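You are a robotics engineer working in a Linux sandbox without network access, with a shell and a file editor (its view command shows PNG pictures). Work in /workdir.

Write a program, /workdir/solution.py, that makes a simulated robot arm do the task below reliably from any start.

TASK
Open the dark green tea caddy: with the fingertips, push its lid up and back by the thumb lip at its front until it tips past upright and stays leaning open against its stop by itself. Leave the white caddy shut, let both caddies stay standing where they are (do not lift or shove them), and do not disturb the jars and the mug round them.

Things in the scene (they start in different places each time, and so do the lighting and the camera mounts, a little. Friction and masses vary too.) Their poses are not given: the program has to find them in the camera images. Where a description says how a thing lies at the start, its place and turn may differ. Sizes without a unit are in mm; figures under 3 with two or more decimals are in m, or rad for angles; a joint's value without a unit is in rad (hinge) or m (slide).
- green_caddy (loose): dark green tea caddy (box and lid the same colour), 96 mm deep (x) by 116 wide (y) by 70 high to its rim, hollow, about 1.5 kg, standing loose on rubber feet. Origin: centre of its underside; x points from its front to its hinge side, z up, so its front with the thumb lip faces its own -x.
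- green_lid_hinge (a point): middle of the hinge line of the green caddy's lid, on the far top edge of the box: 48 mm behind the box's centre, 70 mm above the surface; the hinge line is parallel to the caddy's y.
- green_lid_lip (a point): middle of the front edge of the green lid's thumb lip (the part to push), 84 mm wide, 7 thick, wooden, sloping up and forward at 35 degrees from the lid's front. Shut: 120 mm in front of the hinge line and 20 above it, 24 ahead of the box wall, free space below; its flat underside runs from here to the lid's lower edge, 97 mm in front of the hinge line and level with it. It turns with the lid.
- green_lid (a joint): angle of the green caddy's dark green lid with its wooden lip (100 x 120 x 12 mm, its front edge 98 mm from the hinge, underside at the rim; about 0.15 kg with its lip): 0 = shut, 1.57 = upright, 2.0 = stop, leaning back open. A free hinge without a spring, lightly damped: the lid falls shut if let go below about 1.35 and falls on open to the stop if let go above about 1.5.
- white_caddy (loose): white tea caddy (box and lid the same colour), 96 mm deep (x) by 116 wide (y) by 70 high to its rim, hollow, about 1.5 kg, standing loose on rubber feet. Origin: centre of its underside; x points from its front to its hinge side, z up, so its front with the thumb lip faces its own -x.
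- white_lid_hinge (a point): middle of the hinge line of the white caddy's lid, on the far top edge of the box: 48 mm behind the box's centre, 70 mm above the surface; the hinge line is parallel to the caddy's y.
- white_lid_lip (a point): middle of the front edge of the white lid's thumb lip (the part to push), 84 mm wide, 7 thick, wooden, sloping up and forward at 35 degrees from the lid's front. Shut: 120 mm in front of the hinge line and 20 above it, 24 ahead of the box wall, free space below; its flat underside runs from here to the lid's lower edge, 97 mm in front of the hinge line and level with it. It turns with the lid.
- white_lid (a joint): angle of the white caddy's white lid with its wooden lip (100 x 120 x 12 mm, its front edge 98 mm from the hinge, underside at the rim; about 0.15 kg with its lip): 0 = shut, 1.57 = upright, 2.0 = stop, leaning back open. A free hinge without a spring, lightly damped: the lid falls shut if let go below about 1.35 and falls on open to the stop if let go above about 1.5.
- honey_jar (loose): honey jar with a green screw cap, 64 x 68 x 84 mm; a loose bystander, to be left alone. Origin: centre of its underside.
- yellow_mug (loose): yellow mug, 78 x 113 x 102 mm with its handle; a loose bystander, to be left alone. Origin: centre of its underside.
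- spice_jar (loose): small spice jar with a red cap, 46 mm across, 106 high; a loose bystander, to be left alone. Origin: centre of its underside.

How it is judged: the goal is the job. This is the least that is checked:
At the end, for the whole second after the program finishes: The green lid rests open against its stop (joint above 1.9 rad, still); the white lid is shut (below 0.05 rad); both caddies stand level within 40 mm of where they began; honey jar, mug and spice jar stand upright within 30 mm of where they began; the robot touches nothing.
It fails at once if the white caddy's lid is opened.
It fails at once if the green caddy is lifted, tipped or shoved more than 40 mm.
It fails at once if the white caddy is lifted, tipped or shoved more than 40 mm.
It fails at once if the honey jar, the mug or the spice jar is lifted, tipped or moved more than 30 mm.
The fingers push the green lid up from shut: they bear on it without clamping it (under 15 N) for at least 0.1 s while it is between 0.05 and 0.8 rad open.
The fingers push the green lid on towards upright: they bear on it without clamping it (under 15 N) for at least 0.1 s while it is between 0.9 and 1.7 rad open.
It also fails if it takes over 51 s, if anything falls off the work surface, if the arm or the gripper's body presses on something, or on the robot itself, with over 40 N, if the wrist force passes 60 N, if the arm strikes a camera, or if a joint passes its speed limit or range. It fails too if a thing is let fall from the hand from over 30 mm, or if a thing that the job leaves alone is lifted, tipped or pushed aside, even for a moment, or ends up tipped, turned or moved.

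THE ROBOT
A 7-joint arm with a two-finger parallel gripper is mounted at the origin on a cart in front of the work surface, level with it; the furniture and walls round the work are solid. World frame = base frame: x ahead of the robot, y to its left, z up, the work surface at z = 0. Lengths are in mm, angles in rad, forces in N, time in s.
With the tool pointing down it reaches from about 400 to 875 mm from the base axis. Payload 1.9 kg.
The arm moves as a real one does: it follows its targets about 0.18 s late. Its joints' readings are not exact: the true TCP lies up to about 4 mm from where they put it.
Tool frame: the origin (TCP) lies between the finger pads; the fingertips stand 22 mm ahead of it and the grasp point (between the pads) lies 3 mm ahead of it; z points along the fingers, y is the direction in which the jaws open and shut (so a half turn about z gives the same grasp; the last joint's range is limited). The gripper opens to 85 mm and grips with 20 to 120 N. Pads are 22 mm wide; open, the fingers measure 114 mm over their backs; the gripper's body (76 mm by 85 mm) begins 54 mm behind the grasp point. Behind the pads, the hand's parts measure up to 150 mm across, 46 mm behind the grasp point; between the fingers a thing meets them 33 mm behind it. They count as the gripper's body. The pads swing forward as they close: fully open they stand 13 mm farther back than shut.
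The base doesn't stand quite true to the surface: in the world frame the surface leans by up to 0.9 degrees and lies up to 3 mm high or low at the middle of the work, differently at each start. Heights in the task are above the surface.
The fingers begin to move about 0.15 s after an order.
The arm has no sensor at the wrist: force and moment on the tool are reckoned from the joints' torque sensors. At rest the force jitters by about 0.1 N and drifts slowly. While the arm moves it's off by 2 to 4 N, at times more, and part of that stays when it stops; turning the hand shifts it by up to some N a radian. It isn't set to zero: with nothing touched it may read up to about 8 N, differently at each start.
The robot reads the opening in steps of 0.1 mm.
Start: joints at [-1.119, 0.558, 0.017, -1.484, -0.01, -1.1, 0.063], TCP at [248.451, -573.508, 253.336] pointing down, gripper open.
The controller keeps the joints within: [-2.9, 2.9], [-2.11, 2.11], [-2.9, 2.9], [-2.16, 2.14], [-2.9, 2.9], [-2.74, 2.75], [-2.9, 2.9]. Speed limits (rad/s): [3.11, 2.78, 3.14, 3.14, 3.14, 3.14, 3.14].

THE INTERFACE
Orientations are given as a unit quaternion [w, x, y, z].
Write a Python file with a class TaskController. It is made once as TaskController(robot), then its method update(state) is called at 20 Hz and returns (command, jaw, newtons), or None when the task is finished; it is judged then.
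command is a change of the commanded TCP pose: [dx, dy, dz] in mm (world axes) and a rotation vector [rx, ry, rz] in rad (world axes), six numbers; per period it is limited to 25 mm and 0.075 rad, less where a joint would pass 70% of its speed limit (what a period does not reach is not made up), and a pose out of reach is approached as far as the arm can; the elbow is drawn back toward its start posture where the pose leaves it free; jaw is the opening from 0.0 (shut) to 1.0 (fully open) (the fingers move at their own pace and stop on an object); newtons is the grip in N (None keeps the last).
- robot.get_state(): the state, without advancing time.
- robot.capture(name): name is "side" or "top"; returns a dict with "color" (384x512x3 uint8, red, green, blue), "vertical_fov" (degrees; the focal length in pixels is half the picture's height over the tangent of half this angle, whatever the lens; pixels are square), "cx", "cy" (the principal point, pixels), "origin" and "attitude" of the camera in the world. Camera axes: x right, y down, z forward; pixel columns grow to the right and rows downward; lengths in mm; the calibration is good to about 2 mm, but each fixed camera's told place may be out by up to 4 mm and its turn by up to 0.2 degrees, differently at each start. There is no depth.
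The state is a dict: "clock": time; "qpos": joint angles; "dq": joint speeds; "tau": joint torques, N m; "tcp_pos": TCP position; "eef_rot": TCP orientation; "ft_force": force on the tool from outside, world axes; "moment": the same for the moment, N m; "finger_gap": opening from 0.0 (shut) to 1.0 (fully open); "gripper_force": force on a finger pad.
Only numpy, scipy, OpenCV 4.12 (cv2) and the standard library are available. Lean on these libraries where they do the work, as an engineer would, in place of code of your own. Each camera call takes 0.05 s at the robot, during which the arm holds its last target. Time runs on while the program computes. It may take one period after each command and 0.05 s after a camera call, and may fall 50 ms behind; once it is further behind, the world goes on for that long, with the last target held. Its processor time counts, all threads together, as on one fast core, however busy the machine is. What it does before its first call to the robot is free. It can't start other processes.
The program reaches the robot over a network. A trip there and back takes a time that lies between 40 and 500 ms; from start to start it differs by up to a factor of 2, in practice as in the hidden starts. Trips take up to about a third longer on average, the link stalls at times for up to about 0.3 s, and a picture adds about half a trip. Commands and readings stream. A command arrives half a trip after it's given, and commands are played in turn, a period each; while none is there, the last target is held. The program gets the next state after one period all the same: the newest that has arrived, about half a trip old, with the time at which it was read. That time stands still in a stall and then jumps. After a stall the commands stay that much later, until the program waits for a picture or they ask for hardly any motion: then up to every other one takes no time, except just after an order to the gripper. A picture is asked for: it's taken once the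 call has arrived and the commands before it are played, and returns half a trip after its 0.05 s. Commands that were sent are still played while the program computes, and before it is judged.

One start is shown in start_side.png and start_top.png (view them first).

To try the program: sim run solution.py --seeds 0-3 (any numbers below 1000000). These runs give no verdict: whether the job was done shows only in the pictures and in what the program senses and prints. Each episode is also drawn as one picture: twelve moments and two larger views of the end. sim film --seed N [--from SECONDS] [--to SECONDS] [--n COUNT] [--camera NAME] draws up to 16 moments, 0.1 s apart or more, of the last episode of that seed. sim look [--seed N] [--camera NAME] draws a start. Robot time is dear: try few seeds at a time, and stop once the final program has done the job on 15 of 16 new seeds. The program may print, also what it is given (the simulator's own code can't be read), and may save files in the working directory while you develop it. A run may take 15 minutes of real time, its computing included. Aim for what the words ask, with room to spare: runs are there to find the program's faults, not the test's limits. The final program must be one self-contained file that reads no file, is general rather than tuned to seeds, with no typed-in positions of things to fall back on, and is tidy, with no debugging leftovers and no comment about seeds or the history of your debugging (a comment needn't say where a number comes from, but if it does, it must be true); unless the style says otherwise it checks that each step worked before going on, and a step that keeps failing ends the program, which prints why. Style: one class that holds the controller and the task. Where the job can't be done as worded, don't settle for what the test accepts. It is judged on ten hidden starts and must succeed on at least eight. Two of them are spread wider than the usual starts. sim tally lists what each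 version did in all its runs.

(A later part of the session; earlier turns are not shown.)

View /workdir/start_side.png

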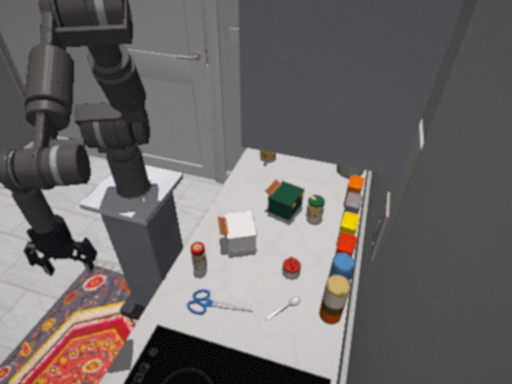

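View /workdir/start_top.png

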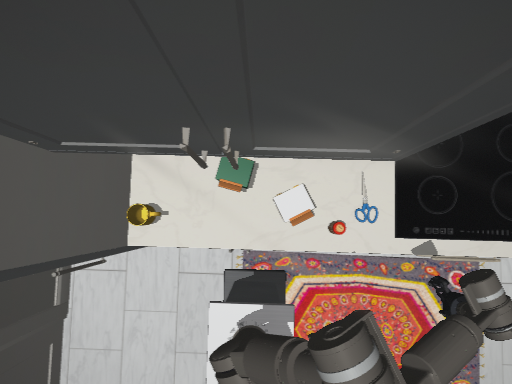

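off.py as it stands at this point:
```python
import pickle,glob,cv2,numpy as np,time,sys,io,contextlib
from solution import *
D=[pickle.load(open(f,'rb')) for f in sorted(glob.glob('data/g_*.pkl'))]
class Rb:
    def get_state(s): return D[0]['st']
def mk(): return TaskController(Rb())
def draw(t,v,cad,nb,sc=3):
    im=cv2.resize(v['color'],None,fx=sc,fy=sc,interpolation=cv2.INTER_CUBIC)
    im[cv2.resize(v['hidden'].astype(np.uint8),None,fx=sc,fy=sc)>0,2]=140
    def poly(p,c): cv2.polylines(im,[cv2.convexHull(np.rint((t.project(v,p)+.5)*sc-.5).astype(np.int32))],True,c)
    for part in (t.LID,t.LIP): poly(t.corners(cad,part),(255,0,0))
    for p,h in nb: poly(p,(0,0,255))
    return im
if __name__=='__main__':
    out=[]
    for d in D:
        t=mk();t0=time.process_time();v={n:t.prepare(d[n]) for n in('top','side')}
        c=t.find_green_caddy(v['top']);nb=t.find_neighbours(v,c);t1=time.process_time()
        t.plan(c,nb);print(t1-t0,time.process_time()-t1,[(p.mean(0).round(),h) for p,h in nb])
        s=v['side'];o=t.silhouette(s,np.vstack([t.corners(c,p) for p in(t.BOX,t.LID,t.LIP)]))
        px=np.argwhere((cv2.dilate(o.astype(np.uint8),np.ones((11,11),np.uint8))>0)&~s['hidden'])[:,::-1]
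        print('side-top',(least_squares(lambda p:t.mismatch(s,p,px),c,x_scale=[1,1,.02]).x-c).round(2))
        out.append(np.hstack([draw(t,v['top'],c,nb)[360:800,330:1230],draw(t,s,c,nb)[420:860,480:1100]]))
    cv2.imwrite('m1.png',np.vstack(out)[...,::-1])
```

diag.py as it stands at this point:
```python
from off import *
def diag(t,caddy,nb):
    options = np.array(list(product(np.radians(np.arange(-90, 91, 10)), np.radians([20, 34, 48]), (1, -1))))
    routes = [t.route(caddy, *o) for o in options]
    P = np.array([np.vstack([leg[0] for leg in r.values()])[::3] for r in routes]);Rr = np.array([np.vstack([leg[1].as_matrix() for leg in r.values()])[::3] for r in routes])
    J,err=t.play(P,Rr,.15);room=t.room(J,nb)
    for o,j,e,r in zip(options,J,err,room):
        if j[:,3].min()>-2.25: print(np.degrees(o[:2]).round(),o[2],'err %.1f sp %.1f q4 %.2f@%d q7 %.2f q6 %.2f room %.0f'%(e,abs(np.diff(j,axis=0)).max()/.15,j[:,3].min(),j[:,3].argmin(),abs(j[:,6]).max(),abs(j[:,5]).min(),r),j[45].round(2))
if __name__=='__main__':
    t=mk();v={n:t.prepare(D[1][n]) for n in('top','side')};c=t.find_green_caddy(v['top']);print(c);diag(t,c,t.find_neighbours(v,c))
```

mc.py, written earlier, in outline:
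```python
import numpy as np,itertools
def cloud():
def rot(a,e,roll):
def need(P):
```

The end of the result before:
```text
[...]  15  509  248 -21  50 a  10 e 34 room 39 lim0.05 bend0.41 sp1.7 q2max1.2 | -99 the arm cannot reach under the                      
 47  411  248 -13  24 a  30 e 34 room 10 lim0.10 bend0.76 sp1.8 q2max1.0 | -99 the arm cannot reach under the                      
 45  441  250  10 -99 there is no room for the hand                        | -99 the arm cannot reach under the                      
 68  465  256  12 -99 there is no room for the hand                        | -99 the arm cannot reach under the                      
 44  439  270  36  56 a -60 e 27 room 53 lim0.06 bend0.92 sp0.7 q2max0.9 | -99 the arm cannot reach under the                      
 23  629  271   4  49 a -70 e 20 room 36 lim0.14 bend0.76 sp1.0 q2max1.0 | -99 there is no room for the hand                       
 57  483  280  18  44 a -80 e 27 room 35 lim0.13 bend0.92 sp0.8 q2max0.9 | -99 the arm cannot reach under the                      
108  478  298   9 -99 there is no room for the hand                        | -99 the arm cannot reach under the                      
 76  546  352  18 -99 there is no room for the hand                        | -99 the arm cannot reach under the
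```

```bash
cd /workdir; cat > diag.py <<'E'
from off import *
from multiprocessing import Pool
np.set_printoptions(precision=2,suppress=True,linewidth=220)
L={l[0]:l for l in pickle.load(open('data/lay.pkl','rb'))}
def diag(s):
    _,caddy,nb=L[s];t=mk();out='%d %s %s\n'%(s,caddy*[1,1,57.3],[p.mean(0)[:2].round() for p,h in nb])
    for pitch in (0,1.2):
        options = np.array(list(product(np.radians(np.arange(-100, 101, 5)), np.radians([20, 28, 36, 44,52,60]), (1, -1),[pitch])))
        routes = [t.route(caddy, *o) for o in options]
        P = np.array([np.vstack([leg[0] for leg in r.values()])[::3] for r in routes]);Rr = np.array([np.vstack([leg[1].as_matrix() for leg in r.values()])[::3] for r in routes])
        J,err=t.play(P,Rr,.15);w=slice(44,98)
        q4=J[:,w,3].min(1);room=t.room(J[:,w],nb);furn=t.room(J[:,w],[]);al=t.room(J,nb);sp=abs(np.diff(J,axis=1)).max(2)/.15
        for e in np.unique(options[:,1]):
            k=np.where((q4>-2.13)&(options[:,1]==e),room,-99).argmax();o=options[k];j=J[k]
            if room[k]>10:out+='   p%.1f a%4.0f e%3.0f work room %3.0f furn %3.0f all %3.0f q4 %.2f all %.2f q6 %.2f sp %.1f@%d q7 %.1f %s\n'%(pitch,*np.degrees(o[:2]),room[k],furn[k],al[k],q4[k],j[:,3].min(),abs(j[14:,5]).min(),sp[k].max(),sp[k].argmax(),abs(j[:,6]).max(),j[57])
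    return out
print(''.join(Pool(4).map(diag,[103,22,35,16,105,83,28,30,21,48,50,86,11,96,45,68,108,76,71])))
E
OMP_NUM_THREADS=1 OPENBLAS_NUM_THREADS=1 python diag.py
```

```text
103 [ 489.43 -200.67   12.91] [array([445., 221.]), array([500., 393.]), array([ 413., -325.])]
   p1.2 a  95 e 20 work room  24 furn  50 all  24 q4 -2.05 all -2.09 q6 0.42 sp 2.1@117 q7 1.3 [ 0.54  1.17 -0.43 -2.03  1.84  0.83 -0.74]
   p1.2 a  95 e 28 work room  54 furn  54 all  51 q4 -2.08 all -2.11 q6 0.34 sp 2.2@117 q7 1.4 [ 0.48  1.07 -0.42 -2.06  1.8   0.73 -0.83]
22 [ 529.69 -153.42    2.88] [array([521., 152.]), array([489., 373.]), array([ 407., -334.])]
   p0.0 a  95 e 28 work room  16 furn  17 all  16 q4 -2.03 all -2.03 q6 0.73 sp 1.3@117 q7 2.1 [ 0.69  1.16 -0.49 -2.01 -0.83 -0.73  2.1 ]
   p0.0 a  95 e 36 work room  36 furn  42 all  36 q4 -2.05 all -2.05 q6 0.60 sp 1.2@117 q7 2.0 [ 0.66  1.09 -0.51 -2.04 -0.79 -0.61  1.97]
   p0.0 a  95 e 44 work room  47 furn  47 all  47 q4 -2.07 all -2.07 q6 0.49 sp 1.1@117 q7 1.8 [ 0.61  1.03 -0.52 -2.07 -0.72 -0.49  1.78]
   p0.0 a  95 e 52 work room  43 furn  43 all  43 q4 -2.08 all -2.08 q6 0.40 sp 1.1@117 q7 1.6 [ 0.55  0.96 -0.51 -2.08 -0.62 -0.41  1.53]
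   p0.0 a  95 e 60 work room  18 furn  18 all  18 q4 -2.10 all -2.10 q6 0.35 sp 1.0@117 q7 1.4 [ 0.44  0.89 -0.46 -2.09 -0.5  -0.35  1.22]
   p1.2 a  80 e 20 work room  32 furn  44 all  32 q4 -1.98 all -2.01 q6 0.41 sp 2.2@118 q7 1.3 [ 0.6   1.13 -0.37 -1.96  1.89  0.92 -0.8 ]
   p1.2 a  75 e 28 work room  53 furn  53 all  53 q4 -2.06 all -2.09 q6 0.37 sp 2.2@117 q7 1.4 [ 0.61  1.07 -0.42 -2.04  1.77  0.73 -0.77]
   p1.2 a  75 e 36 work room  37 furn  37 all  37 q4 -2.09 all -2.10 q6 0.12 sp 2.5@117 q7 1.5 [ 0.52  0.97 -0.39 -2.06  1.75  0.64 -0.87]
   p1.2 a 100 e 44 work room  47 furn  47 all  47 q4 -2.00 all -2.00 q6 0.04 sp 1.8@6 q7 1.8 [ 0.61  1.05 -0.53 -1.99 -0.55 -0.56 -1.5 ]
   p1.2 a  90 e 52 work room  44 furn  44 all  44 q4 -2.09 all -2.09 q6 0.03 sp 1.8@6 q7 2.1 [ 0.64  1.04 -0.63 -2.09 -0.43 -0.28 -1.8 ]
   p1.2 a  80 e 60 work room  34 furn  34 all  34 q4 -2.10 all -2.10 q6 0.04 sp 1.8@6 q7 0.9 [ 0.6   1.   -0.66 -2.1   0.11 -0.15  0.59]
35 [ 519.94 -118.53   12.7 ] [array([581.,  95.]), array([522., 347.]), array([ 422., -290.])]
   p0.0 a 100 e 20 work room  36 furn  36 all  36 q4 -2.11 all -2.17 q6 0.83 sp 1.1@117 q7 1.3 [ 0.64  1.13 -0.28 -2.09 -1.08 -0.97 -0.73]
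   p0.0 a 100 e 36 work room  15 furn  15 all  15 q4 -2.12 all -2.12 q6 0.53 sp 1.2@117 q7 2.0 [ 0.75  1.1  -0.54 -2.11 -0.85 -0.54  2.02]
   p1.2 a  95 e 20 work room  48 furn  50 all  48 q4 -1.94 all -1.95 q6 0.37 sp 2.7@118 q7 1.3 [ 0.57  1.1  -0.29 -1.91  2.    1.03 -0.9 ]
   p1.2 a  90 e 28 work room  54 furn  54 all  54 q4 -2.02 all -2.03 q6 0.25 sp 2.7@25 q7 1.4 [ 0.57  1.02 -0.32 -2.01  1.91  0.85 -0.91]
   p1.2 a 100 e 52 work room  44 furn  44 all  44 q4 -2.12 all -2.12 q6 0.04 sp 1.8@6 q7 2.1 [ 0.69  1.02 -0.61 -2.12 -0.45 -0.31 -1.81]
   p1.2 a  90 e 60 work room  38 furn  38 all  38 q4 -2.12 all -2.12 q6 0.03 sp 1.8@6 q7 0.9 [ 0.66  0.99 -0.66 -2.12  0.1  -0.15  0.56]
16 [ 600.48 -222.1     0.51] [array([527.,  59.]), array([548., 388.]), array([ 424., -372.])]
   p0.0 a-100 e 20 work room  48 furn  50 all  27 q4 -1.01 all -1.80 q6 0.93 sp 1.0@118 q7 1.7 [-0.96  1.29  0.56 -0.99  0.3  -1.84 -1.67]
   p0.0 a-100 e 28 work room  49 furn  54 all  35 q4 -1.09 all -1.80 q6 0.93 sp 1.0@118 q7 1.7 [-0.93  1.21  0.5  -1.08  0.27 -1.71 -1.67]
   p0.0 a-100 e 36 work room  49 furn  49 all  43 q4 -1.18 all -1.80 q6 0.93 sp 1.0@118 q7 1.6 [-0.9   1.13  0.44 -1.17  0.25 -1.58 -1.64]
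   p0.0 a -85 e 44 work room  27 furn  27 all  27 q4 -1.41 all -1.85 q6 0.92 sp 1.0@117 q7 1.9 [-0.91  1.    0.35 -1.4   0.38 -1.27  1.54]
   p0.0 a  65 e 52 work room  44 furn  44 all  44 q4 -2.13 all -2.13 q6 0.00 sp 1.1@117 q7 1.2 [ 0.52  1.12 -0.73 -2.05 -0.05  0.08  0.74]
   p0.0 a  65 e 60 work room  18 furn  18 all  18 q4 -2.11 all -2.11 q6 0.00 sp 1.0@117 q7 1.0 [ 0.36  0.97 -0.59 -2.03 -0.17 -0.01  0.65]
   p1.2 a-100 e 20 work room  48 furn  50 all  48 q4 -1.01 all -2.05 q6 0.04 sp 5.3@120 q7 1.7 [-0.98  1.29  0.59 -1.    0.27 -1.83 -1.66]
   p1.2 a-100 e 28 work room  49 furn  54 all  49 q4 -1.10 all -2.05 q6 0.04 sp 4.1@120 q7 1.7 [-0.95  1.21  0.54 -1.09  0.24 -1.7  -1.65]
   p1.2 a-100 e 36 work room  49 furn  49 all  49 q4 -1.19 all -2.04 q6 0.03 sp 3.4@120 q7 1.6 [-0.92  1.13  0.49 -1.19  0.22 -1.57 -1.62]
   p1.2 a -85 e 44 work room  27 furn  27 all  27 q4 -1.41 all -1.97 q6 0.00 sp 1.8@6 q7 1.9 [-0.93  1.    0.38 -1.41  0.36 -1.26  1.56]
   p1.2 a  60 e 52 work room  44 furn  44 all  44 q4 -2.08 all -2.09 q6 0.01 sp 1.8@6 q7 0.6 [ 0.47  1.06 -0.67 -2.04  0.35  0.12  0.26]
   p1.2 a  50 e 60 work room  29 furn  29 all  29 q4 -2.12 all -2.13 q6 0.01 sp 2.4@26 q7 3.4 [ 0.15  0.83 -0.44 -1.98  1.16  0.04  2.2 ]
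105 [457.98 176.66   1.38] [array([ 523., -216.]), array([464., 393.]), array([ 411., -313.])]
   p0.0 a -90 e 20 work room  36 furn  50 all  36 q4 -2.12 all -2.18 q6 0.92 sp 1.3@117 q7 2.3 [-0.68  1.02  0.42 -2.11  0.96 -0.94 -2.24]
   p0.0 a -95 e 28 work room  54 furn  54 all  54 q4 -2.10 all -2.14 q6 0.89 sp 1.2@117 q7 2.1 [-0.58  0.93  0.4  -2.09  0.9  -0.89 -2.1 ]
   p0.0 a -95 e 36 work room  38 furn  38 all  38 q4 -2.11 all -2.11 q6 0.87 sp 0.8@117 q7 1.6 [-0.43  0.85  0.26 -2.1   0.97 -0.87  1.08]
   p0.0 a  65 e 60 work room  15 furn  15 all  11 q4 -2.11 all -2.11 q6 0.51 sp 1.4@117 q7 1.9 [ 1.12  0.82 -0.32 -2.1  -0.52 -0.52  1.77]
   p1.2 a  40 e 20 work room  39 furn  39 all -43 q4 -2.12 all -2.13 q6 0.02 sp 2.0@23 q7 1.5 [ 1.84  1.55 -0.83 -2.09 -0.34 -0.39 -1.06]
   p1.2 a-100 e 28 work room  53 furn  53 all  11 q4 -2.07 all -2.19 q6 0.00 sp 3.7@118 q7 2.4 [-0.62  0.94  0.5  -2.07  0.75 -0.89  1.17]
   p1.2 a-100 e 36 work room  37 furn  37 all  15 q4 -2.10 all -2.18 q6 0.01 sp 4.3@118 q7 2.4 [-0.53  0.85  0.44 -2.1   0.78 -0.81  1.25]
   p1.2 a  45 e 44 work room  41 furn  41 all  -2 q4 -2.11 all -2.11 q6 0.07 sp 2.8@24 q7 1.7 [ 1.63  1.24 -0.8  -2.09  0.02 -0.29  1.48]
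   p1.2 a  45 e 52 work room  35 furn  35 all  20 q4 -2.12 all -2.12 q6 0.05 sp 2.4@24 q7 1.6 [ 1.53  1.12 -0.74 -2.11  0.06 -0.25  1.32]
   p1.2 a  45 e 60 work room  40 furn  40 all  32 q4 -2.13 all -2.13 q6 0.03 sp 2.3@24 q7 1.5 [ 1.4   0.99 -0.66 -2.12  0.09 -0.23  1.16]
83 [480.11 180.69   1.35] [array([ 556., -260.]), array([450., 349.]), array([ 429., -297.])]
   p0.0 a -85 e 20 work room  50 furn  51 all  50 q4 -2.13 all -2.20 q6 0.89 sp 1.3@117 q7 2.3 [-0.69  1.03  0.43 -2.11  1.06 -0.91 -2.29]
   p0.0 a -95 e 28 work room  54 furn  54 all  54 q4 -2.05 all -2.09 q6 0.90 sp 1.1@117 q7 2.1 [-0.57  0.94  0.42 -2.05  0.88 -0.9  -2.04]
   p0.0 a -90 e 36 work room  36 furn  36 all  36 q4 -2.11 all -2.11 q6 0.84 sp 0.8@117 q7 1.6 [-0.44  0.85  0.26 -2.1   1.05 -0.84  1.06]
   p0.0 a  55 e 52 work room  16 furn  16 all  15 q4 -2.11 all -2.11 q6 0.48 sp 1.5@117 q7 2.1 [ 1.24  0.91 -0.42 -2.11 -0.7  -0.48  2.  ]
   p0.0 a  55 e 60 work room  20 furn  27 all  20 q4 -2.13 all -2.13 q6 0.39 sp 1.4@117 q7 1.9 [ 1.16  0.85 -0.4  -2.12 -0.58 -0.4   1.77]
   p1.2 a -95 e 20 work room  47 furn  50 all  19 q4 -2.07 all -2.22 q6 0.07 sp 3.2@118 q7 2.4 [-0.74  1.04  0.6  -2.04  0.77 -0.9   1.13]
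   p1.2 a -95 e 28 work room  54 furn  54 all  19 q4 -2.09 all -2.21 q6 0.05 sp 3.5@118 q7 2.4 [-0.66  0.94  0.54 -2.07  0.81 -0.83  1.17]
   p1.2 a -95 e 36 work room  35 furn  35 all  22 q4 -2.11 all -2.19 q6 0.03 sp 4.0@118 q7 2.3 [-0.55  0.86  0.47 -2.1   0.84 -0.76  1.25]
   p1.2 a  40 e 44 work room  34 furn  37 all  -9 q4 -2.10 all -2.10 q6 0.01 sp 2.6@24 q7 1.6 [ 1.62  1.27 -0.83 -2.08  0.12 -0.21  1.35]
   p1.2 a  40 e 52 work room  34 furn  36 all  20 q4 -2.11 all -2.11 q6 0.02 sp 2.5@24 q7 1.5 [ 1.51  1.13 -0.76 -2.1   0.13 -0.18  1.21]
   p1.2 a  40 e 60 work room  34 furn  40 all  34 q4 -2.11 all -2.11 q6 0.02 sp 2.3@24 q7 1.4 [ 1.36  1.   -0.67 -2.11  0.13 -0.18  1.07]
28 [534.57 182.    -3.96] [array([470., -68.]), array([475., 358.]), array([ 469., -317.])]
   p1.2 a  25 e 20 work room  16 furn  36 all -34 q4 -2.09 all -2.11 q6 0.00 sp 2.1@119 q7 1.8 [ 1.77  1.77 -1.01 -2.05  0.09 -0.08 -1.42]
   p1.2 a  20 e 28 work room  22 furn  22 all  21 q4 -2.12 all -2.16 q6 0.36 sp 1.9@116 q7 0.7 [ 1.39  1.18 -0.59 -2.05  1.53  0.55 -0.16]
   p1.2 a  20 e 36 work room  23 furn  31 all  23 q4 -2.13 all -2.14 q6 0.32 sp 2.2@116 q7 1.0 [ 1.31  1.07 -0.56 -2.06  1.49  0.45 -0.25]
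   p1.2 a  25 e 44 work room  12 furn  12 all  12 q4 -2.08 all -2.09 q6 0.21 sp 3.0@117 q7 1.3 [ 1.06  0.88 -0.33 -2.04  1.69  0.54 -0.64]
   p1.2 a  20 e 52 work room  19 furn  44 all  19 q4 -2.12 all -2.13 q6 0.00 sp 2.4@26 q7 1.1 [ 1.36  1.1  -0.73 -2.11  0.38  0.05  0.84]
   p1.2 a  20 e 60 work room  18 furn  40 all  18 q4 -2.12 all -2.12 q6 0.00 sp 2.1@25 q7 1.1 [ 1.21  0.97 -0.63 -2.09  0.28 -0.02  0.78]
30 [631.87 195.55   7.04] [array([622.,   4.]), array([536., 334.]), array([ 456., -318.])]
   p0.0 a -50 e 36 work room  14 furn  29 all  14 q4 -2.12 all -2.14 q6 0.62 sp 1.0@117 q7 1.5 [-0.26  0.87  0.07 -2.06  1.77 -0.83  0.71]
21 [562.86 196.68 -18.82] [array([ 582., -160.]), array([501., 364.]), array([ 396., -347.])]
   p0.0 a-100 e 20 work room  41 furn  50 all  41 q4 -2.06 all -2.13 q6 0.77 sp 1.2@117 q7 2.2 [-0.6   1.04  0.48 -2.03  1.21 -0.86 -2.21]
   p0.0 a-100 e 28 work room  54 furn  54 all  53 q4 -2.08 all -2.13 q6 0.75 sp 1.1@117 q7 2.1 [-0.53  0.95  0.44 -2.05  1.23 -0.78 -2.11]
   p0.0 a -95 e 36 work room  32 furn  32 all  32 q4 -2.10 all -2.10 q6 0.78 sp 0.9@118 q7 1.7 [-0.33  0.86  0.22 -2.08  1.42 -0.79  1.03]
   p1.2 a   0 e 20 work room  26 furn  28 all -39 q4 -2.09 all -2.16 q6 0.01 sp 1.8@6 q7 1.1 [ 1.46  1.34 -0.68 -2.    1.42  0.57  0.22]
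   p1.2 a   0 e 28 work room  23 furn  36 all -16 q4 -2.10 all -2.15 q6 0.01 sp 1.8@6 q7 1.1 [ 1.41  1.25 -0.67 -2.02  1.33  0.46  0.2 ]
   p1.2 a   0 e 36 work room  20 furn  24 all  20 q4 -2.11 all -2.13 q6 0.00 sp 1.8@6 q7 1.1 [ 1.33  1.13 -0.64 -2.03  1.28  0.37  0.12]
   p1.2 a   0 e 44 work room  19 furn  22 all  19 q4 -2.10 all -2.10 q6 0.00 sp 1.8@6 q7 1.1 [ 1.21  1.   -0.57 -2.02  1.35  0.29 -0.1 ]
   p1.2 a   0 e 52 work room  17 furn  44 all  17 q4 -2.08 all -2.08 q6 0.00 sp 2.4@26 q7 1.1 [ 1.29  1.08 -0.7  -2.05  0.42  0.08  0.88]
   p1.2 a  -5 e 60 work room  19 furn  40 all  19 q4 -2.11 all -2.11 q6 0.00 sp 2.0@26 q7 1.1 [ 1.11  0.92 -0.55 -2.07  0.35  0.05  0.76]
48 [487.26 206.6   -0.33] [array([466.,   2.]), array([433., 375.]), array([ 405., -352.])]
   p1.2 a  30 e 20 work room  23 furn  45 all -40 q4 -2.10 all -2.11 q6 0.04 sp 2.1@119 q7 1.7 [ 1.88  1.69 -0.95 -2.07 -0.12 -0.22 -1.23]
   p1.2 a  30 e 28 work room  25 furn  49 all -10 q4 -2.12 all -2.12 q6 0.02 sp 2.2@119 q7 1.7 [ 1.82  1.56 -0.92 -2.1  -0.08 -0.15 -1.36]
   p1.2 a  30 e 36 work room  25 furn  51 all  14 q4 -2.13 all -2.13 q6 0.00 sp 2.2@119 q7 1.8 [ 1.74  1.42 -0.88 -2.12 -0.05 -0.1  -1.49]
   p1.2 a  35 e 44 work room  17 furn  28 all -19 q4 -2.07 all -2.07 q6 0.02 sp 3.4@25 q7 1.6 [ 1.63  1.28 -0.84 -2.05  0.12 -0.21  1.36]
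   p1.2 a  30 e 52 work room  23 furn  36 all  23 q4 -2.11 all -2.11 q6 0.01 sp 2.5@25 q7 1.4 [ 1.52  1.14 -0.77 -2.1   0.22 -0.1   1.12]
   p1.2 a  30 e 60 work room  24 furn  40 all  24 q4 -2.11 all -2.11 q6 0.02 sp 2.2@24 q7 1.3 [ 1.38  1.   -0.67 -2.1   0.19 -0.12  1.  ]
50 [520.95 207.08  10.92] [array([484., -40.]), array([491., 364.]), array([ 430., -354.])]
   p1.2 a  35 e 20 work room  34 furn  34 all -23 q4 -2.13 all -2.16 q6 0.01 sp 2.2@118 q7 1.9 [ 1.85  1.79 -1.   -2.1   0.18 -0.02 -1.58]
   p1.2 a  40 e 28 work room  31 furn  31 all -14 q4 -2.10 all -2.12 q6 0.01 sp 2.2@119 q7 1.8 [ 1.76  1.59 -0.95 -2.08  0.01 -0.08 -1.56]
   p1.2 a  40 e 36 work room  23 furn  23 all  11 q4 -2.12 all -2.13 q6 0.03 sp 2.2@119 q7 1.9 [ 1.67  1.44 -0.9  -2.1   0.02 -0.04 -1.69]
   p1.2 a  35 e 44 work room  25 furn  25 all  25 q4 -2.13 all -2.13 q6 0.26 sp 2.4@117 q7 1.4 [ 1.18  0.91 -0.42 -2.08  1.6   0.45 -0.63]
   p1.2 a  35 e 52 work room  29 furn  29 all  29 q4 -2.12 all -2.13 q6 0.00 sp 2.3@25 q7 1.1 [ 1.43  1.11 -0.74 -2.11  0.34  0.02  0.79]
   p1.2 a  35 e 60 work room  36 furn  36 all  36 q4 -2.12 all -2.12 q6 0.02 sp 2.1@25 q7 1.1 [ 1.28  0.98 -0.64 -2.1   0.25 -0.04  0.7 ]
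86 [600.1  211.31 -16.03] [array([495.,  10.]), array([513., 396.]), array([ 436., -301.])]
   p0.0 a   0 e 20 work room  25 furn  29 all  10 q4 -2.09 all -2.16 q6 0.02 sp 1.9@118 q7 1.7 [ 1.64  1.8  -1.05 -2.02  0.4   0.23  1.55]
   p0.0 a   0 e 28 work room  23 furn  54 all  23 q4 -2.12 all -2.16 q6 0.01 sp 1.8@118 q7 1.7 [ 1.56  1.6  -0.97 -2.04  0.36  0.26  1.39]
   p0.0 a   0 e 36 work room  21 furn  51 all  21 q4 -2.13 all -2.16 q6 0.01 sp 1.8@118 q7 1.7 [ 1.46  1.41 -0.89 -2.05  0.28  0.25  1.29]
   p0.0 a   0 e 44 work room  19 furn  47 all  19 q4 -2.13 all -2.14 q6 0.00 sp 1.7@117 q7 1.7 [ 1.36  1.25 -0.81 -2.05  0.17  0.21  1.22]
   p0.0 a   0 e 52 work room  19 furn  44 all  19 q4 -2.12 all -2.12 q6 0.01 sp 1.6@117 q7 1.7 [ 1.24  1.1  -0.71 -2.03  0.02  0.13  1.21]
   p0.0 a   0 e 60 work room  19 furn  40 all  19 q4 -2.10 all -2.10 q6 0.00 sp 1.4@117 q7 1.6 [ 1.09  0.96 -0.57 -2.01 -0.13  0.02  1.21]
   p1.2 a  -5 e 20 work room  34 furn  39 all   7 q4 -2.12 all -2.15 q6 0.32 sp 1.9@117 q7 2.3 [ 1.58  1.67 -0.93 -2.05  0.71  0.42 -1.98]
   p1.2 a   0 e 28 work room  23 furn  54 all  11 q4 -2.09 all -2.10 q6 0.09 sp 2.1@117 q7 2.2 [ 1.55  1.58 -0.95 -2.03  0.46  0.26 -1.87]
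   p1.2 a   0 e 36 work room  21 furn  51 all  21 q4 -2.10 all -2.10 q6 0.02 sp 2.1@117 q7 2.2 [ 1.46  1.39 -0.87 -2.04  0.37  0.25 -1.96]
   p1.2 a  -5 e 44 work room  28 furn  39 all  28 q4 -2.11 all -2.11 q6 0.01 sp 1.8@6 q7 0.9 [ 1.16  1.02 -0.54 -2.04  0.86  0.34  0.31]
   p1.2 a  -5 e 52 work room  28 furn  44 all  28 q4 -2.08 all -2.08 q6 0.00 sp 2.0@27 q7 0.9 [ 1.15  1.01 -0.6  -2.03  0.48  0.17  0.65]
   p1.2 a -10 e 60 work room  35 furn  40 all  35 q4 -2.09 all -2.09 q6 0.01 sp 1.8@26 q7 0.9 [ 0.97  0.88 -0.46 -2.03  0.36  0.09  0.59]
11 [512.78 230.27 -28.04] [array([589., -36.]), array([471., 400.]), array([ 413., -277.])]
   p1.2 a  -5 e 20 work room  29 furn  34 all -31 q4 -2.09 all -2.09 q6 0.00 sp 2.1@118 q7 1.7 [ 1.86  1.77 -1.02 -2.02  0.11 -0.09 -1.15]
   p1.2 a  -5 e 28 work room  28 furn  54 all  -8 q4 -2.09 all -2.09 q6 0.00 sp 2.2@118 q7 1.7 [ 1.79  1.61 -0.98 -2.05  0.12 -0.04 -1.28]
   p1.2 a  -5 e 36 work room  25 furn  51 all  14 q4 -2.09 all -2.09 q6 0.00 sp 2.3@118 q7 1.8 [ 1.7   1.45 -0.92 -2.06  0.1  -0.01 -1.4 ]
   p1.2 a  -5 e 44 work room  22 furn  47 all  22 q4 -2.10 all -2.10 q6 0.00 sp 2.3@118 q7 1.8 [ 1.6   1.28 -0.84 -2.07  0.06 -0.   -1.5 ]
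   p1.2 a -10 e 52 work room  28 furn  44 all  25 q4 -2.09 all -2.09 q6 0.00 sp 4.8@27 q7 1.4 [ 1.46  1.11 -0.74 -2.08  0.37  0.02  1.16]
   p1.2 a -10 e 60 work room  26 furn  40 all  26 q4 -2.09 all -2.09 q6 0.04 sp 2.4@25 q7 1.4 [ 1.32  0.98 -0.63 -2.06  0.28 -0.05  1.11]
96 [514.47 235.7   -1.57] [array([ 533., -222.]), array([537., 380.]), array([ 449., -291.])]
   p0.0 a -90 e 20 work room  46 furn  50 all  46 q4 -2.08 all -2.15 q6 0.82 sp 1.2@117 q7 2.2 [-0.57  1.03  0.47 -2.05  1.13 -0.88 -2.22]
   p0.0 a -90 e 28 work room  54 furn  54 all  51 q4 -2.10 all -2.15 q6 0.80 sp 1.2@117 q7 2.2 [-0.49  0.94  0.43 -2.08  1.15 -0.8  -2.15]
   p0.0 a -85 e 36 work room  34 furn  34 all  34 q4 -2.13 all -2.13 q6 0.79 sp 0.8@118 q7 1.6 [-0.31  0.85  0.23 -2.12  1.34 -0.8   0.96]
   p0.0 a  35 e 44 work room  19 furn  19 all  11 q4 -2.10 all -2.10 q6 0.35 sp 1.7@117 q7 2.4 [ 1.42  1.05 -0.58 -2.08 -0.96 -0.37  2.31]
   p0.0 a  35 e 52 work room  10 furn  10 all  10 q4 -2.10 all -2.10 q6 0.28 sp 1.6@117 q7 2.2 [ 1.35  0.99 -0.57 -2.07 -0.76 -0.28  2.03]
   p0.0 a  35 e 60 work room  12 furn  12 all  10 q4 -2.10 all -2.10 q6 0.27 sp 1.5@117 q7 1.9 [ 1.24  0.91 -0.49 -2.06 -0.57 -0.27  1.73]
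   p1.2 a -95 e 20 work room  40 furn  50 all  32 q4 -2.10 all -2.23 q6 0.04 sp 2.8@117 q7 2.3 [-0.7   1.07  0.72 -2.05  0.86 -0.76  1.17]
   p1.2 a  20 e 28 work room  47 furn  47 all  -3 q4 -2.11 all -2.12 q6 0.00 sp 2.3@118 q7 1.9 [ 1.8   1.62 -0.97 -2.08  0.16  0.01 -1.57]
   p1.2 a -95 e 36 work room  31 furn  31 all  31 q4 -2.11 all -2.19 q6 0.01 sp 3.3@118 q7 2.3 [-0.48  0.87  0.54 -2.08  0.94 -0.67  1.3 ]
   p1.2 a  25 e 44 work room  23 furn  23 all  23 q4 -2.10 all -2.10 q6 0.00 sp 2.2@118 q7 1.9 [ 1.61  1.28 -0.84 -2.07 -0.04 -0.06 -1.65]
   p1.2 a  20 e 52 work room  30 furn  30 all  21 q4 -2.08 all -2.09 q6 0.01 sp 2.5@25 q7 1.2 [ 1.48  1.12 -0.75 -2.07  0.31 -0.02  0.97]
   p1.2 a  15 e 60 work room  40 furn  40 all  40 q4 -2.12 all -2.12 q6 0.00 sp 2.2@25 q7 1.1 [ 1.3   0.96 -0.62 -2.1   0.3  -0.    0.78]
45 [440.71 250.39  10.12] [array([ 468., -188.]), array([520., 372.]), array([ 429., -363.])]
   p0.0 a-100 e 20 work room  26 furn  47 all  26 q4 -1.98 all -2.04 q6 0.93 sp 1.2@117 q7 2.1 [-0.47  1.03  0.47 -1.97  0.78 -1.03 -2.05]
   p0.0 a -90 e 28 work room  54 furn  54 all  53 q4 -2.12 all -2.17 q6 0.85 sp 1.2@117 q7 2.2 [-0.45  0.93  0.41 -2.11  0.98 -0.85 -2.14]
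   p0.0 a -90 e 36 work room  37 furn  37 all  37 q4 -2.12 all -2.12 q6 0.84 sp 0.8@117 q7 1.6 [-0.29  0.85  0.26 -2.12  1.05 -0.84  1.04]
   p1.2 a  40 e 20 work room  29 furn  29 all -44 q4 -2.10 all -2.11 q6 0.01 sp 2.1@23 q7 1.6 [ 1.97  1.56 -0.85 -2.06 -0.33 -0.39 -1.09]
   p1.2 a -95 e 28 work room  47 furn  47 all  27 q4 -2.11 all -2.22 q6 0.05 sp 3.3@118 q7 2.3 [-0.51  0.94  0.54 -2.09  0.82 -0.83  1.16]
   p1.2 a -95 e 36 work room  30 furn  30 all  30 q4 -2.12 all -2.20 q6 0.03 sp 3.8@118 q7 2.3 [-0.41  0.85  0.47 -2.11  0.85 -0.76  1.23]
   p1.2 a  40 e 44 work room  20 furn  20 all -23 q4 -2.11 all -2.11 q6 0.01 sp 3.4@25 q7 1.6 [ 1.79  1.27 -0.83 -2.09  0.13 -0.21  1.35]
   p1.2 a  40 e 52 work room  22 furn  22 all  15 q4 -2.12 all -2.12 q6 0.03 sp 2.6@24 q7 1.5 [ 1.67  1.13 -0.76 -2.11  0.13 -0.18  1.22]
   p1.2 a  40 e 60 work room  13 furn  13 all  13 q4 -2.12 all -2.12 q6 0.02 sp 2.4@24 q7 1.4 [ 1.53  1.   -0.67 -2.12  0.13 -0.18  1.07]
68 [464.58 255.64  11.71] [array([ 461., -115.]), array([570., 374.]), array([ 434., -310.])]
   p0.0 a -85 e 28 work room  34 furn  54 all  34 q4 -2.10 all -2.15 q6 0.83 sp 1.2@117 q7 2.2 [-0.46  0.94  0.43 -2.09  1.03 -0.84 -2.14]
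   p0.0 a -85 e 36 work room  35 furn  35 all  35 q4 -2.10 all -2.10 q6 0.82 sp 0.8@117 q7 1.6 [-0.3   0.85  0.27 -2.09  1.09 -0.82  1.04]
   p1.2 a  35 e 20 work room  43 furn  43 all -38 q4 -2.12 all -2.13 q6 0.01 sp 2.2@119 q7 1.7 [ 2.    1.71 -0.95 -2.09 -0.06 -0.18 -1.32]
   p1.2 a -90 e 28 work room  34 furn  42 all  34 q4 -2.09 all -2.21 q6 0.06 sp 3.2@118 q7 2.3 [-0.53  0.95  0.56 -2.07  0.84 -0.8   1.17]
   p1.2 a -90 e 36 work room  24 furn  24 all  24 q4 -2.11 all -2.19 q6 0.05 sp 3.7@118 q7 2.3 [-0.42  0.86  0.49 -2.09  0.87 -0.74  1.24]
   p1.2 a  40 e 44 work room  12 furn  12 all  12 q4 -2.12 all -2.12 q6 0.01 sp 2.3@119 q7 1.8 [ 1.72  1.25 -0.8  -2.12 -0.16 -0.14 -1.56]
   p1.2 a  35 e 52 work room  22 furn  22 all  22 q4 -2.13 all -2.13 q6 0.03 sp 2.6@25 q7 1.3 [ 1.62  1.14 -0.77 -2.12  0.25 -0.07  1.02]
108 [477.54 297.65   8.65] [array([ 425., -181.]), array([618., 278.]), array([ 404., -349.])]
   p0.0 a-100 e 20 work room  38 furn  38 all  38 q4 -1.92 all -1.99 q6 0.93 sp 1.1@117 q7 2.0 [-0.4   1.04  0.52 -1.91  0.84 -0.99 -1.98]
   p0.0 a -85 e 28 work room  39 furn  39 all  39 q4 -2.09 all -2.10 q6 0.88 sp 0.8@118 q7 1.5 [-0.29  0.94  0.3  -2.08  1.24 -0.88  0.9 ]
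   p0.0 a -85 e 36 work room  32 furn  32 all  32 q4 -2.10 all -2.10 q6 0.79 sp 0.8@118 q7 1.6 [-0.2   0.85  0.26 -2.1   1.25 -0.79  1.01]
   p1.2 a-100 e 20 work room  40 furn  40 all  40 q4 -2.10 all -2.27 q6 0.02 sp 2.3@26 q7 2.5 [-0.7   1.16  0.97 -2.03  0.44 -0.73 -1.58]
   p1.2 a  25 e 28 work room  38 furn  38 all  -1 q4 -2.10 all -2.11 q6 0.01 sp 2.3@118 q7 1.8 [ 1.93  1.61 -0.97 -2.08  0.09 -0.03 -1.53]
   p1.2 a  25 e 36 work room  28 furn  28 all  28 q4 -2.12 all -2.12 q6 0.00 sp 2.4@118 q7 1.9 [ 1.85  1.45 -0.91 -2.09  0.09  0.   -1.66]
   p1.2 a  20 e 52 work room  13 furn  13 all  13 q4 -2.12 all -2.12 q6 0.00 sp 3.3@26 q7 1.1 [ 1.59  1.1  -0.73 -2.11  0.38  0.04  0.85]
76 [545.52 352.17  17.62] [array([491., -56.]), array([407., 235.]), array([ 421., -295.])]
71 [527.81 181.6    6.63] [array([ 445., -118.]), array([537., 401.]), array([ 455., -319.])]
   p0.0 a -70 e 36 work room  15 furn  34 all  15 q4 -2.13 all -2.13 q6 0.80 sp 0.8@118 q7 1.5 [-0.45  0.85  0.23 -2.12  1.32 -0.8   0.87]
   p0.0 a  55 e 44 work room  15 furn  15 all  15 q4 -2.08 all -2.08 q6 0.46 sp 1.6@117 q7 2.2 [ 1.27  1.01 -0.5  -2.08 -0.88 -0.47  2.13]
   p0.0 a  55 e 52 work room  17 furn  17 all  17 q4 -2.10 all -2.10 q6 0.37 sp 1.5@117 q7 2.0 [ 1.21  0.96 -0.5  -2.08 -0.75 -0.37  1.9 ]
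   p0.0 a  55 e 60 work room  25 furn  25 all  25 q4 -2.10 all -2.10 q6 0.32 sp 1.4@117 q7 1.8 [ 1.11  0.89 -0.45 -2.08 -0.59 -0.32  1.62]
   p1.2 a  35 e 20 work room  36 furn  36 all -28 q4 -2.12 all -2.15 q6 0.02 sp 2.2@118 q7 1.9 [ 1.8   1.77 -1.   -2.08  0.11 -0.06 -1.52]
   p1.2 a  40 e 28 work room  40 furn  40 all -21 q4 -2.09 all -2.10 q6 0.01 sp 2.2@119 q7 1.7 [ 1.71  1.58 -0.95 -2.07 -0.05 -0.12 -1.5 ]
   p1.2 a  40 e 36 work room  32 furn  32 all   8 q4 -2.11 all -2.11 q6 0.01 sp 2.2@119 q7 1.9 [ 1.62  1.43 -0.9  -2.09 -0.04 -0.07 -1.63]
   p1.2 a  40 e 44 work room  32 furn  32 all  32 q4 -2.13 all -2.13 q6 0.00 sp 2.2@119 q7 2.0 [ 1.52  1.28 -0.83 -2.1  -0.05 -0.05 -1.75]
   p1.2 a  35 e 52 work room  44 furn  44 all  39 q4 -2.11 all -2.12 q6 0.01 sp 2.3@25 q7 1.1 [ 1.39  1.12 -0.75 -2.1   0.31 -0.01  0.85]
   p1.2 a  40 e 60 work room  40 furn  40 all  34 q4 -2.07 all -2.07 q6 0.02 sp 2.1@24 q7 1.2 [ 1.26  1.   -0.66 -2.06  0.17 -0.13  0.86]
```

```bash
cd /workdir; cat > mc2.py <<'E'
from mc import *
import mc
from multiprocessing import Pool
def rot2(a,e,b):
    u=np.array([-np.cos(e)*np.cos(a),np.cos(e)*np.sin(a),np.sin(e)]);j=np.cross(u,[np.cos(b),0,np.sin(b)]);j/=np.linalg.norm(j)
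    return np.c_[np.cross(j,-u),j,-u]
rng=np.random.default_rng(0);E=rng.normal(0,1,(26,3));E=E/np.linalg.norm(E,axis=1)[:,None]
E=np.vstack([E[:18],np.eye(3),-np.eye(3)])
def tol(Rm,tip):
    for r in (6,8,10,12):
        for k,er in enumerate(E[::-1]):
            x=trial(Rm,tip,er*r,109)
            if x!='ok': return r-2+k/15 if r>6 else k/6,x
    return 12,'ok'
def job(ae):
    a,e=ae;res=[]
    for b in (0,30,55):
        Rm=rot2(np.radians(a),np.radians(e),np.radians(b));best=(0,)
        for y0 in ((-25,25) if a<=45 else (20,25,30)):
            for g in (8,11,14,17):
                for z in (-25,-40):
                    t,x=tol(Rm,np.array([-96-g-abs(Rm[0,:2])@[11,9],y0,z]));best=max(best,(t,y0,g,z,x))
        res.append('b%d %4.1f y%3d g%2d z%d %-5s'%(b,*best))
    return 'a%3d e%d '%ae+' | '.join(res)
print('\n'.join(Pool(4).map(job,[(a,e) for a in (0,30,45,60,75,85,95,105) for e in (22,32,42,52)],1)))
E
time OMP_NUM_THREADS=1 python mc2.py
```

```text
a  0 e22 b0 10.1 y 25 g14 z-25 slip  | b30 10.1 y 25 g14 z-25 slip  | b55 10.1 y 25 g14 z-25 slip 
a  0 e32 b0  8.4 y 25 g17 z-25 slip  | b30  8.4 y 25 g17 z-25 slip  | b55  8.4 y 25 g17 z-25 slip 
a  0 e42 b0 10.4 y 25 g14 z-40 short | b30 10.4 y 25 g14 z-40 short | b55 10.4 y 25 g14 z-40 short
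a  0 e52 b0 10.7 y 25 g14 z-40 short | b30 10.7 y 25 g14 z-40 short | b55 10.7 y 25 g14 z-40 short
a 30 e22 b0 12.0 y 25 g17 z-25 ok    | b30 12.0 y 25 g14 z-25 ok    | b55 12.0 y 25 g14 z-25 ok   
a 30 e32 b0 12.0 y 25 g17 z-25 ok    | b30 12.0 y 25 g14 z-25 ok    | b55 12.0 y 25 g14 z-25 ok   
a 30 e42 b0 12.0 y 25 g17 z-40 ok    | b30 12.0 y 25 g17 z-25 ok    | b55 12.0 y 25 g14 z-25 ok   
a 30 e52 b0 12.0 y 25 g17 z-40 ok    | b30 12.0 y 25 g17 z-40 ok    | b55 12.0 y 25 g17 z-40 ok   
a 45 e22 b0 12.0 y 25 g17 z-25 ok    | b30 12.0 y 25 g17 z-25 ok    | b55 12.0 y 25 g14 z-25 ok   
a 45 e32 b0 12.0 y 25 g17 z-25 ok    | b30 12.0 y 25 g17 z-25 ok    | b55 12.0 y 25 g14 z-25 ok   
a 45 e42 b0 12.0 y 25 g17 z-40 ok    | b30 12.0 y 25 g17 z-25 ok    | b55 12.0 y 25 g14 z-40 ok   
a 45 e52 b0  6.3 y 25 g17 z-40 early | b30 12.0 y 25 g17 z-40 ok    | b55 12.0 y 25 g17 z-40 ok   
a 60 e22 b0 12.0 y 30 g17 z-25 ok    | b30 12.0 y 30 g17 z-25 ok    | b55 12.0 y 30 g17 z-25 ok   
a 60 e32 b0 12.0 y 30 g17 z-25 ok    | b30 12.0 y 30 g14 z-25 ok    | b55 12.0 y 30 g17 z-40 ok   
a 60 e42 b0  7.1 y 30 g17 z-25 early | b30 12.0 y 30 g17 z-40 ok    | b55 12.0 y 25 g17 z-40 ok   
a 60 e52 b0  0.3 y 30 g14 z-40 slip  | b30  0.7 y 25 g14 z-40 slip  | b55  9.1 y 30 g14 z-40 early
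a 75 e22 b0 12.0 y 30 g17 z-25 ok    | b30 12.0 y 30 g17 z-25 ok    | b55 12.0 y 30 g17 z-40 ok   
a 75 e32 b0 12.0 y 30 g17 z-25 ok    | b30 12.0 y 30 g17 z-25 ok    | b55 12.0 y 30 g17 z-25 ok   
a 75 e42 b0  0.2 y 30 g17 z-25 early | b30  3.0 y 30 g11 z-40 slip  | b55 12.0 y 30 g17 z-40 ok   
a 75 e52 b0  0.0 y 30 g17 z-25 early | b30  0.2 y 30 g14 z-40 early | b55  6.5 y 30 g17 z-40 slip 
a 85 e22 b0 11.1 y 30 g17 z-25 early | b30  8.3 y 30 g 8 z-25 wall  | b55 11.1 y 30 g17 z-25 slip 
a 85 e32 b0  8.3 y 30 g17 z-25 early | b30 11.1 y 30 g14 z-40 wall  | b55  9.1 y 30 g17 z-25 slip 
a 85 e42 b0  0.2 y 30 g17 z-25 early | b30  2.3 y 30 g14 z-40 slip  | b55  2.7 y 25 g17 z-40 short
a 85 e52 b0  0.0 y 30 g17 z-25 early | b30  0.2 y 30 g14 z-40 early | b55  0.2 y 30 g17 z-25 early
a 95 e22 b0  0.8 y 30 g17 z-25 slip  | b30  0.2 y 30 g17 z-25 slip  | b55  1.7 y 30 g17 z-25 slip 
a 95 e32 b0  0.8 y 30 g17 z-25 early | b30  0.2 y 30 g17 z-25 slip  | b55  0.8 y 30 g17 z-25 wall 
a 95 e42 b0  0.2 y 30 g17 z-25 early | b30  0.2 y 30 g17 z-25 early | b55  0.2 y 30 g17 z-25 short
a 95 e52 b0  0.0 y 30 g17 z-25 early | b30  0.0 y 30 g17 z-25 early | b55  0.0 y 30 g17 z-25 early
a105 e22 b0  0.0 y 30 g17 z-25 wall  | b30  0.0 y 30 g17 z-25 short | b55  0.0 y 30 g17 z-25 wall 
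a105 e32 b0  0.0 y 30 g17 z-25 wall  | b30  0.0 y 30 g17 z-25 slip  | b55  0.0 y 30 g17 z-25 wall 
a105 e42 b0  0.0 y 30 g17 z-25 early | b30  0.0 y 30 g17 z-25 wall  | b55  0.0 y 30 g17 z-25 wall 
a105 e52 b0  0.0 y 30 g17 z-25 early | b30  0.0 y 30 g17 z-25 early | b55  0.0 y 30 g17 z-25 wall 

real	0m43.807s
user	2m49.094s
sys	0m0.059s
```

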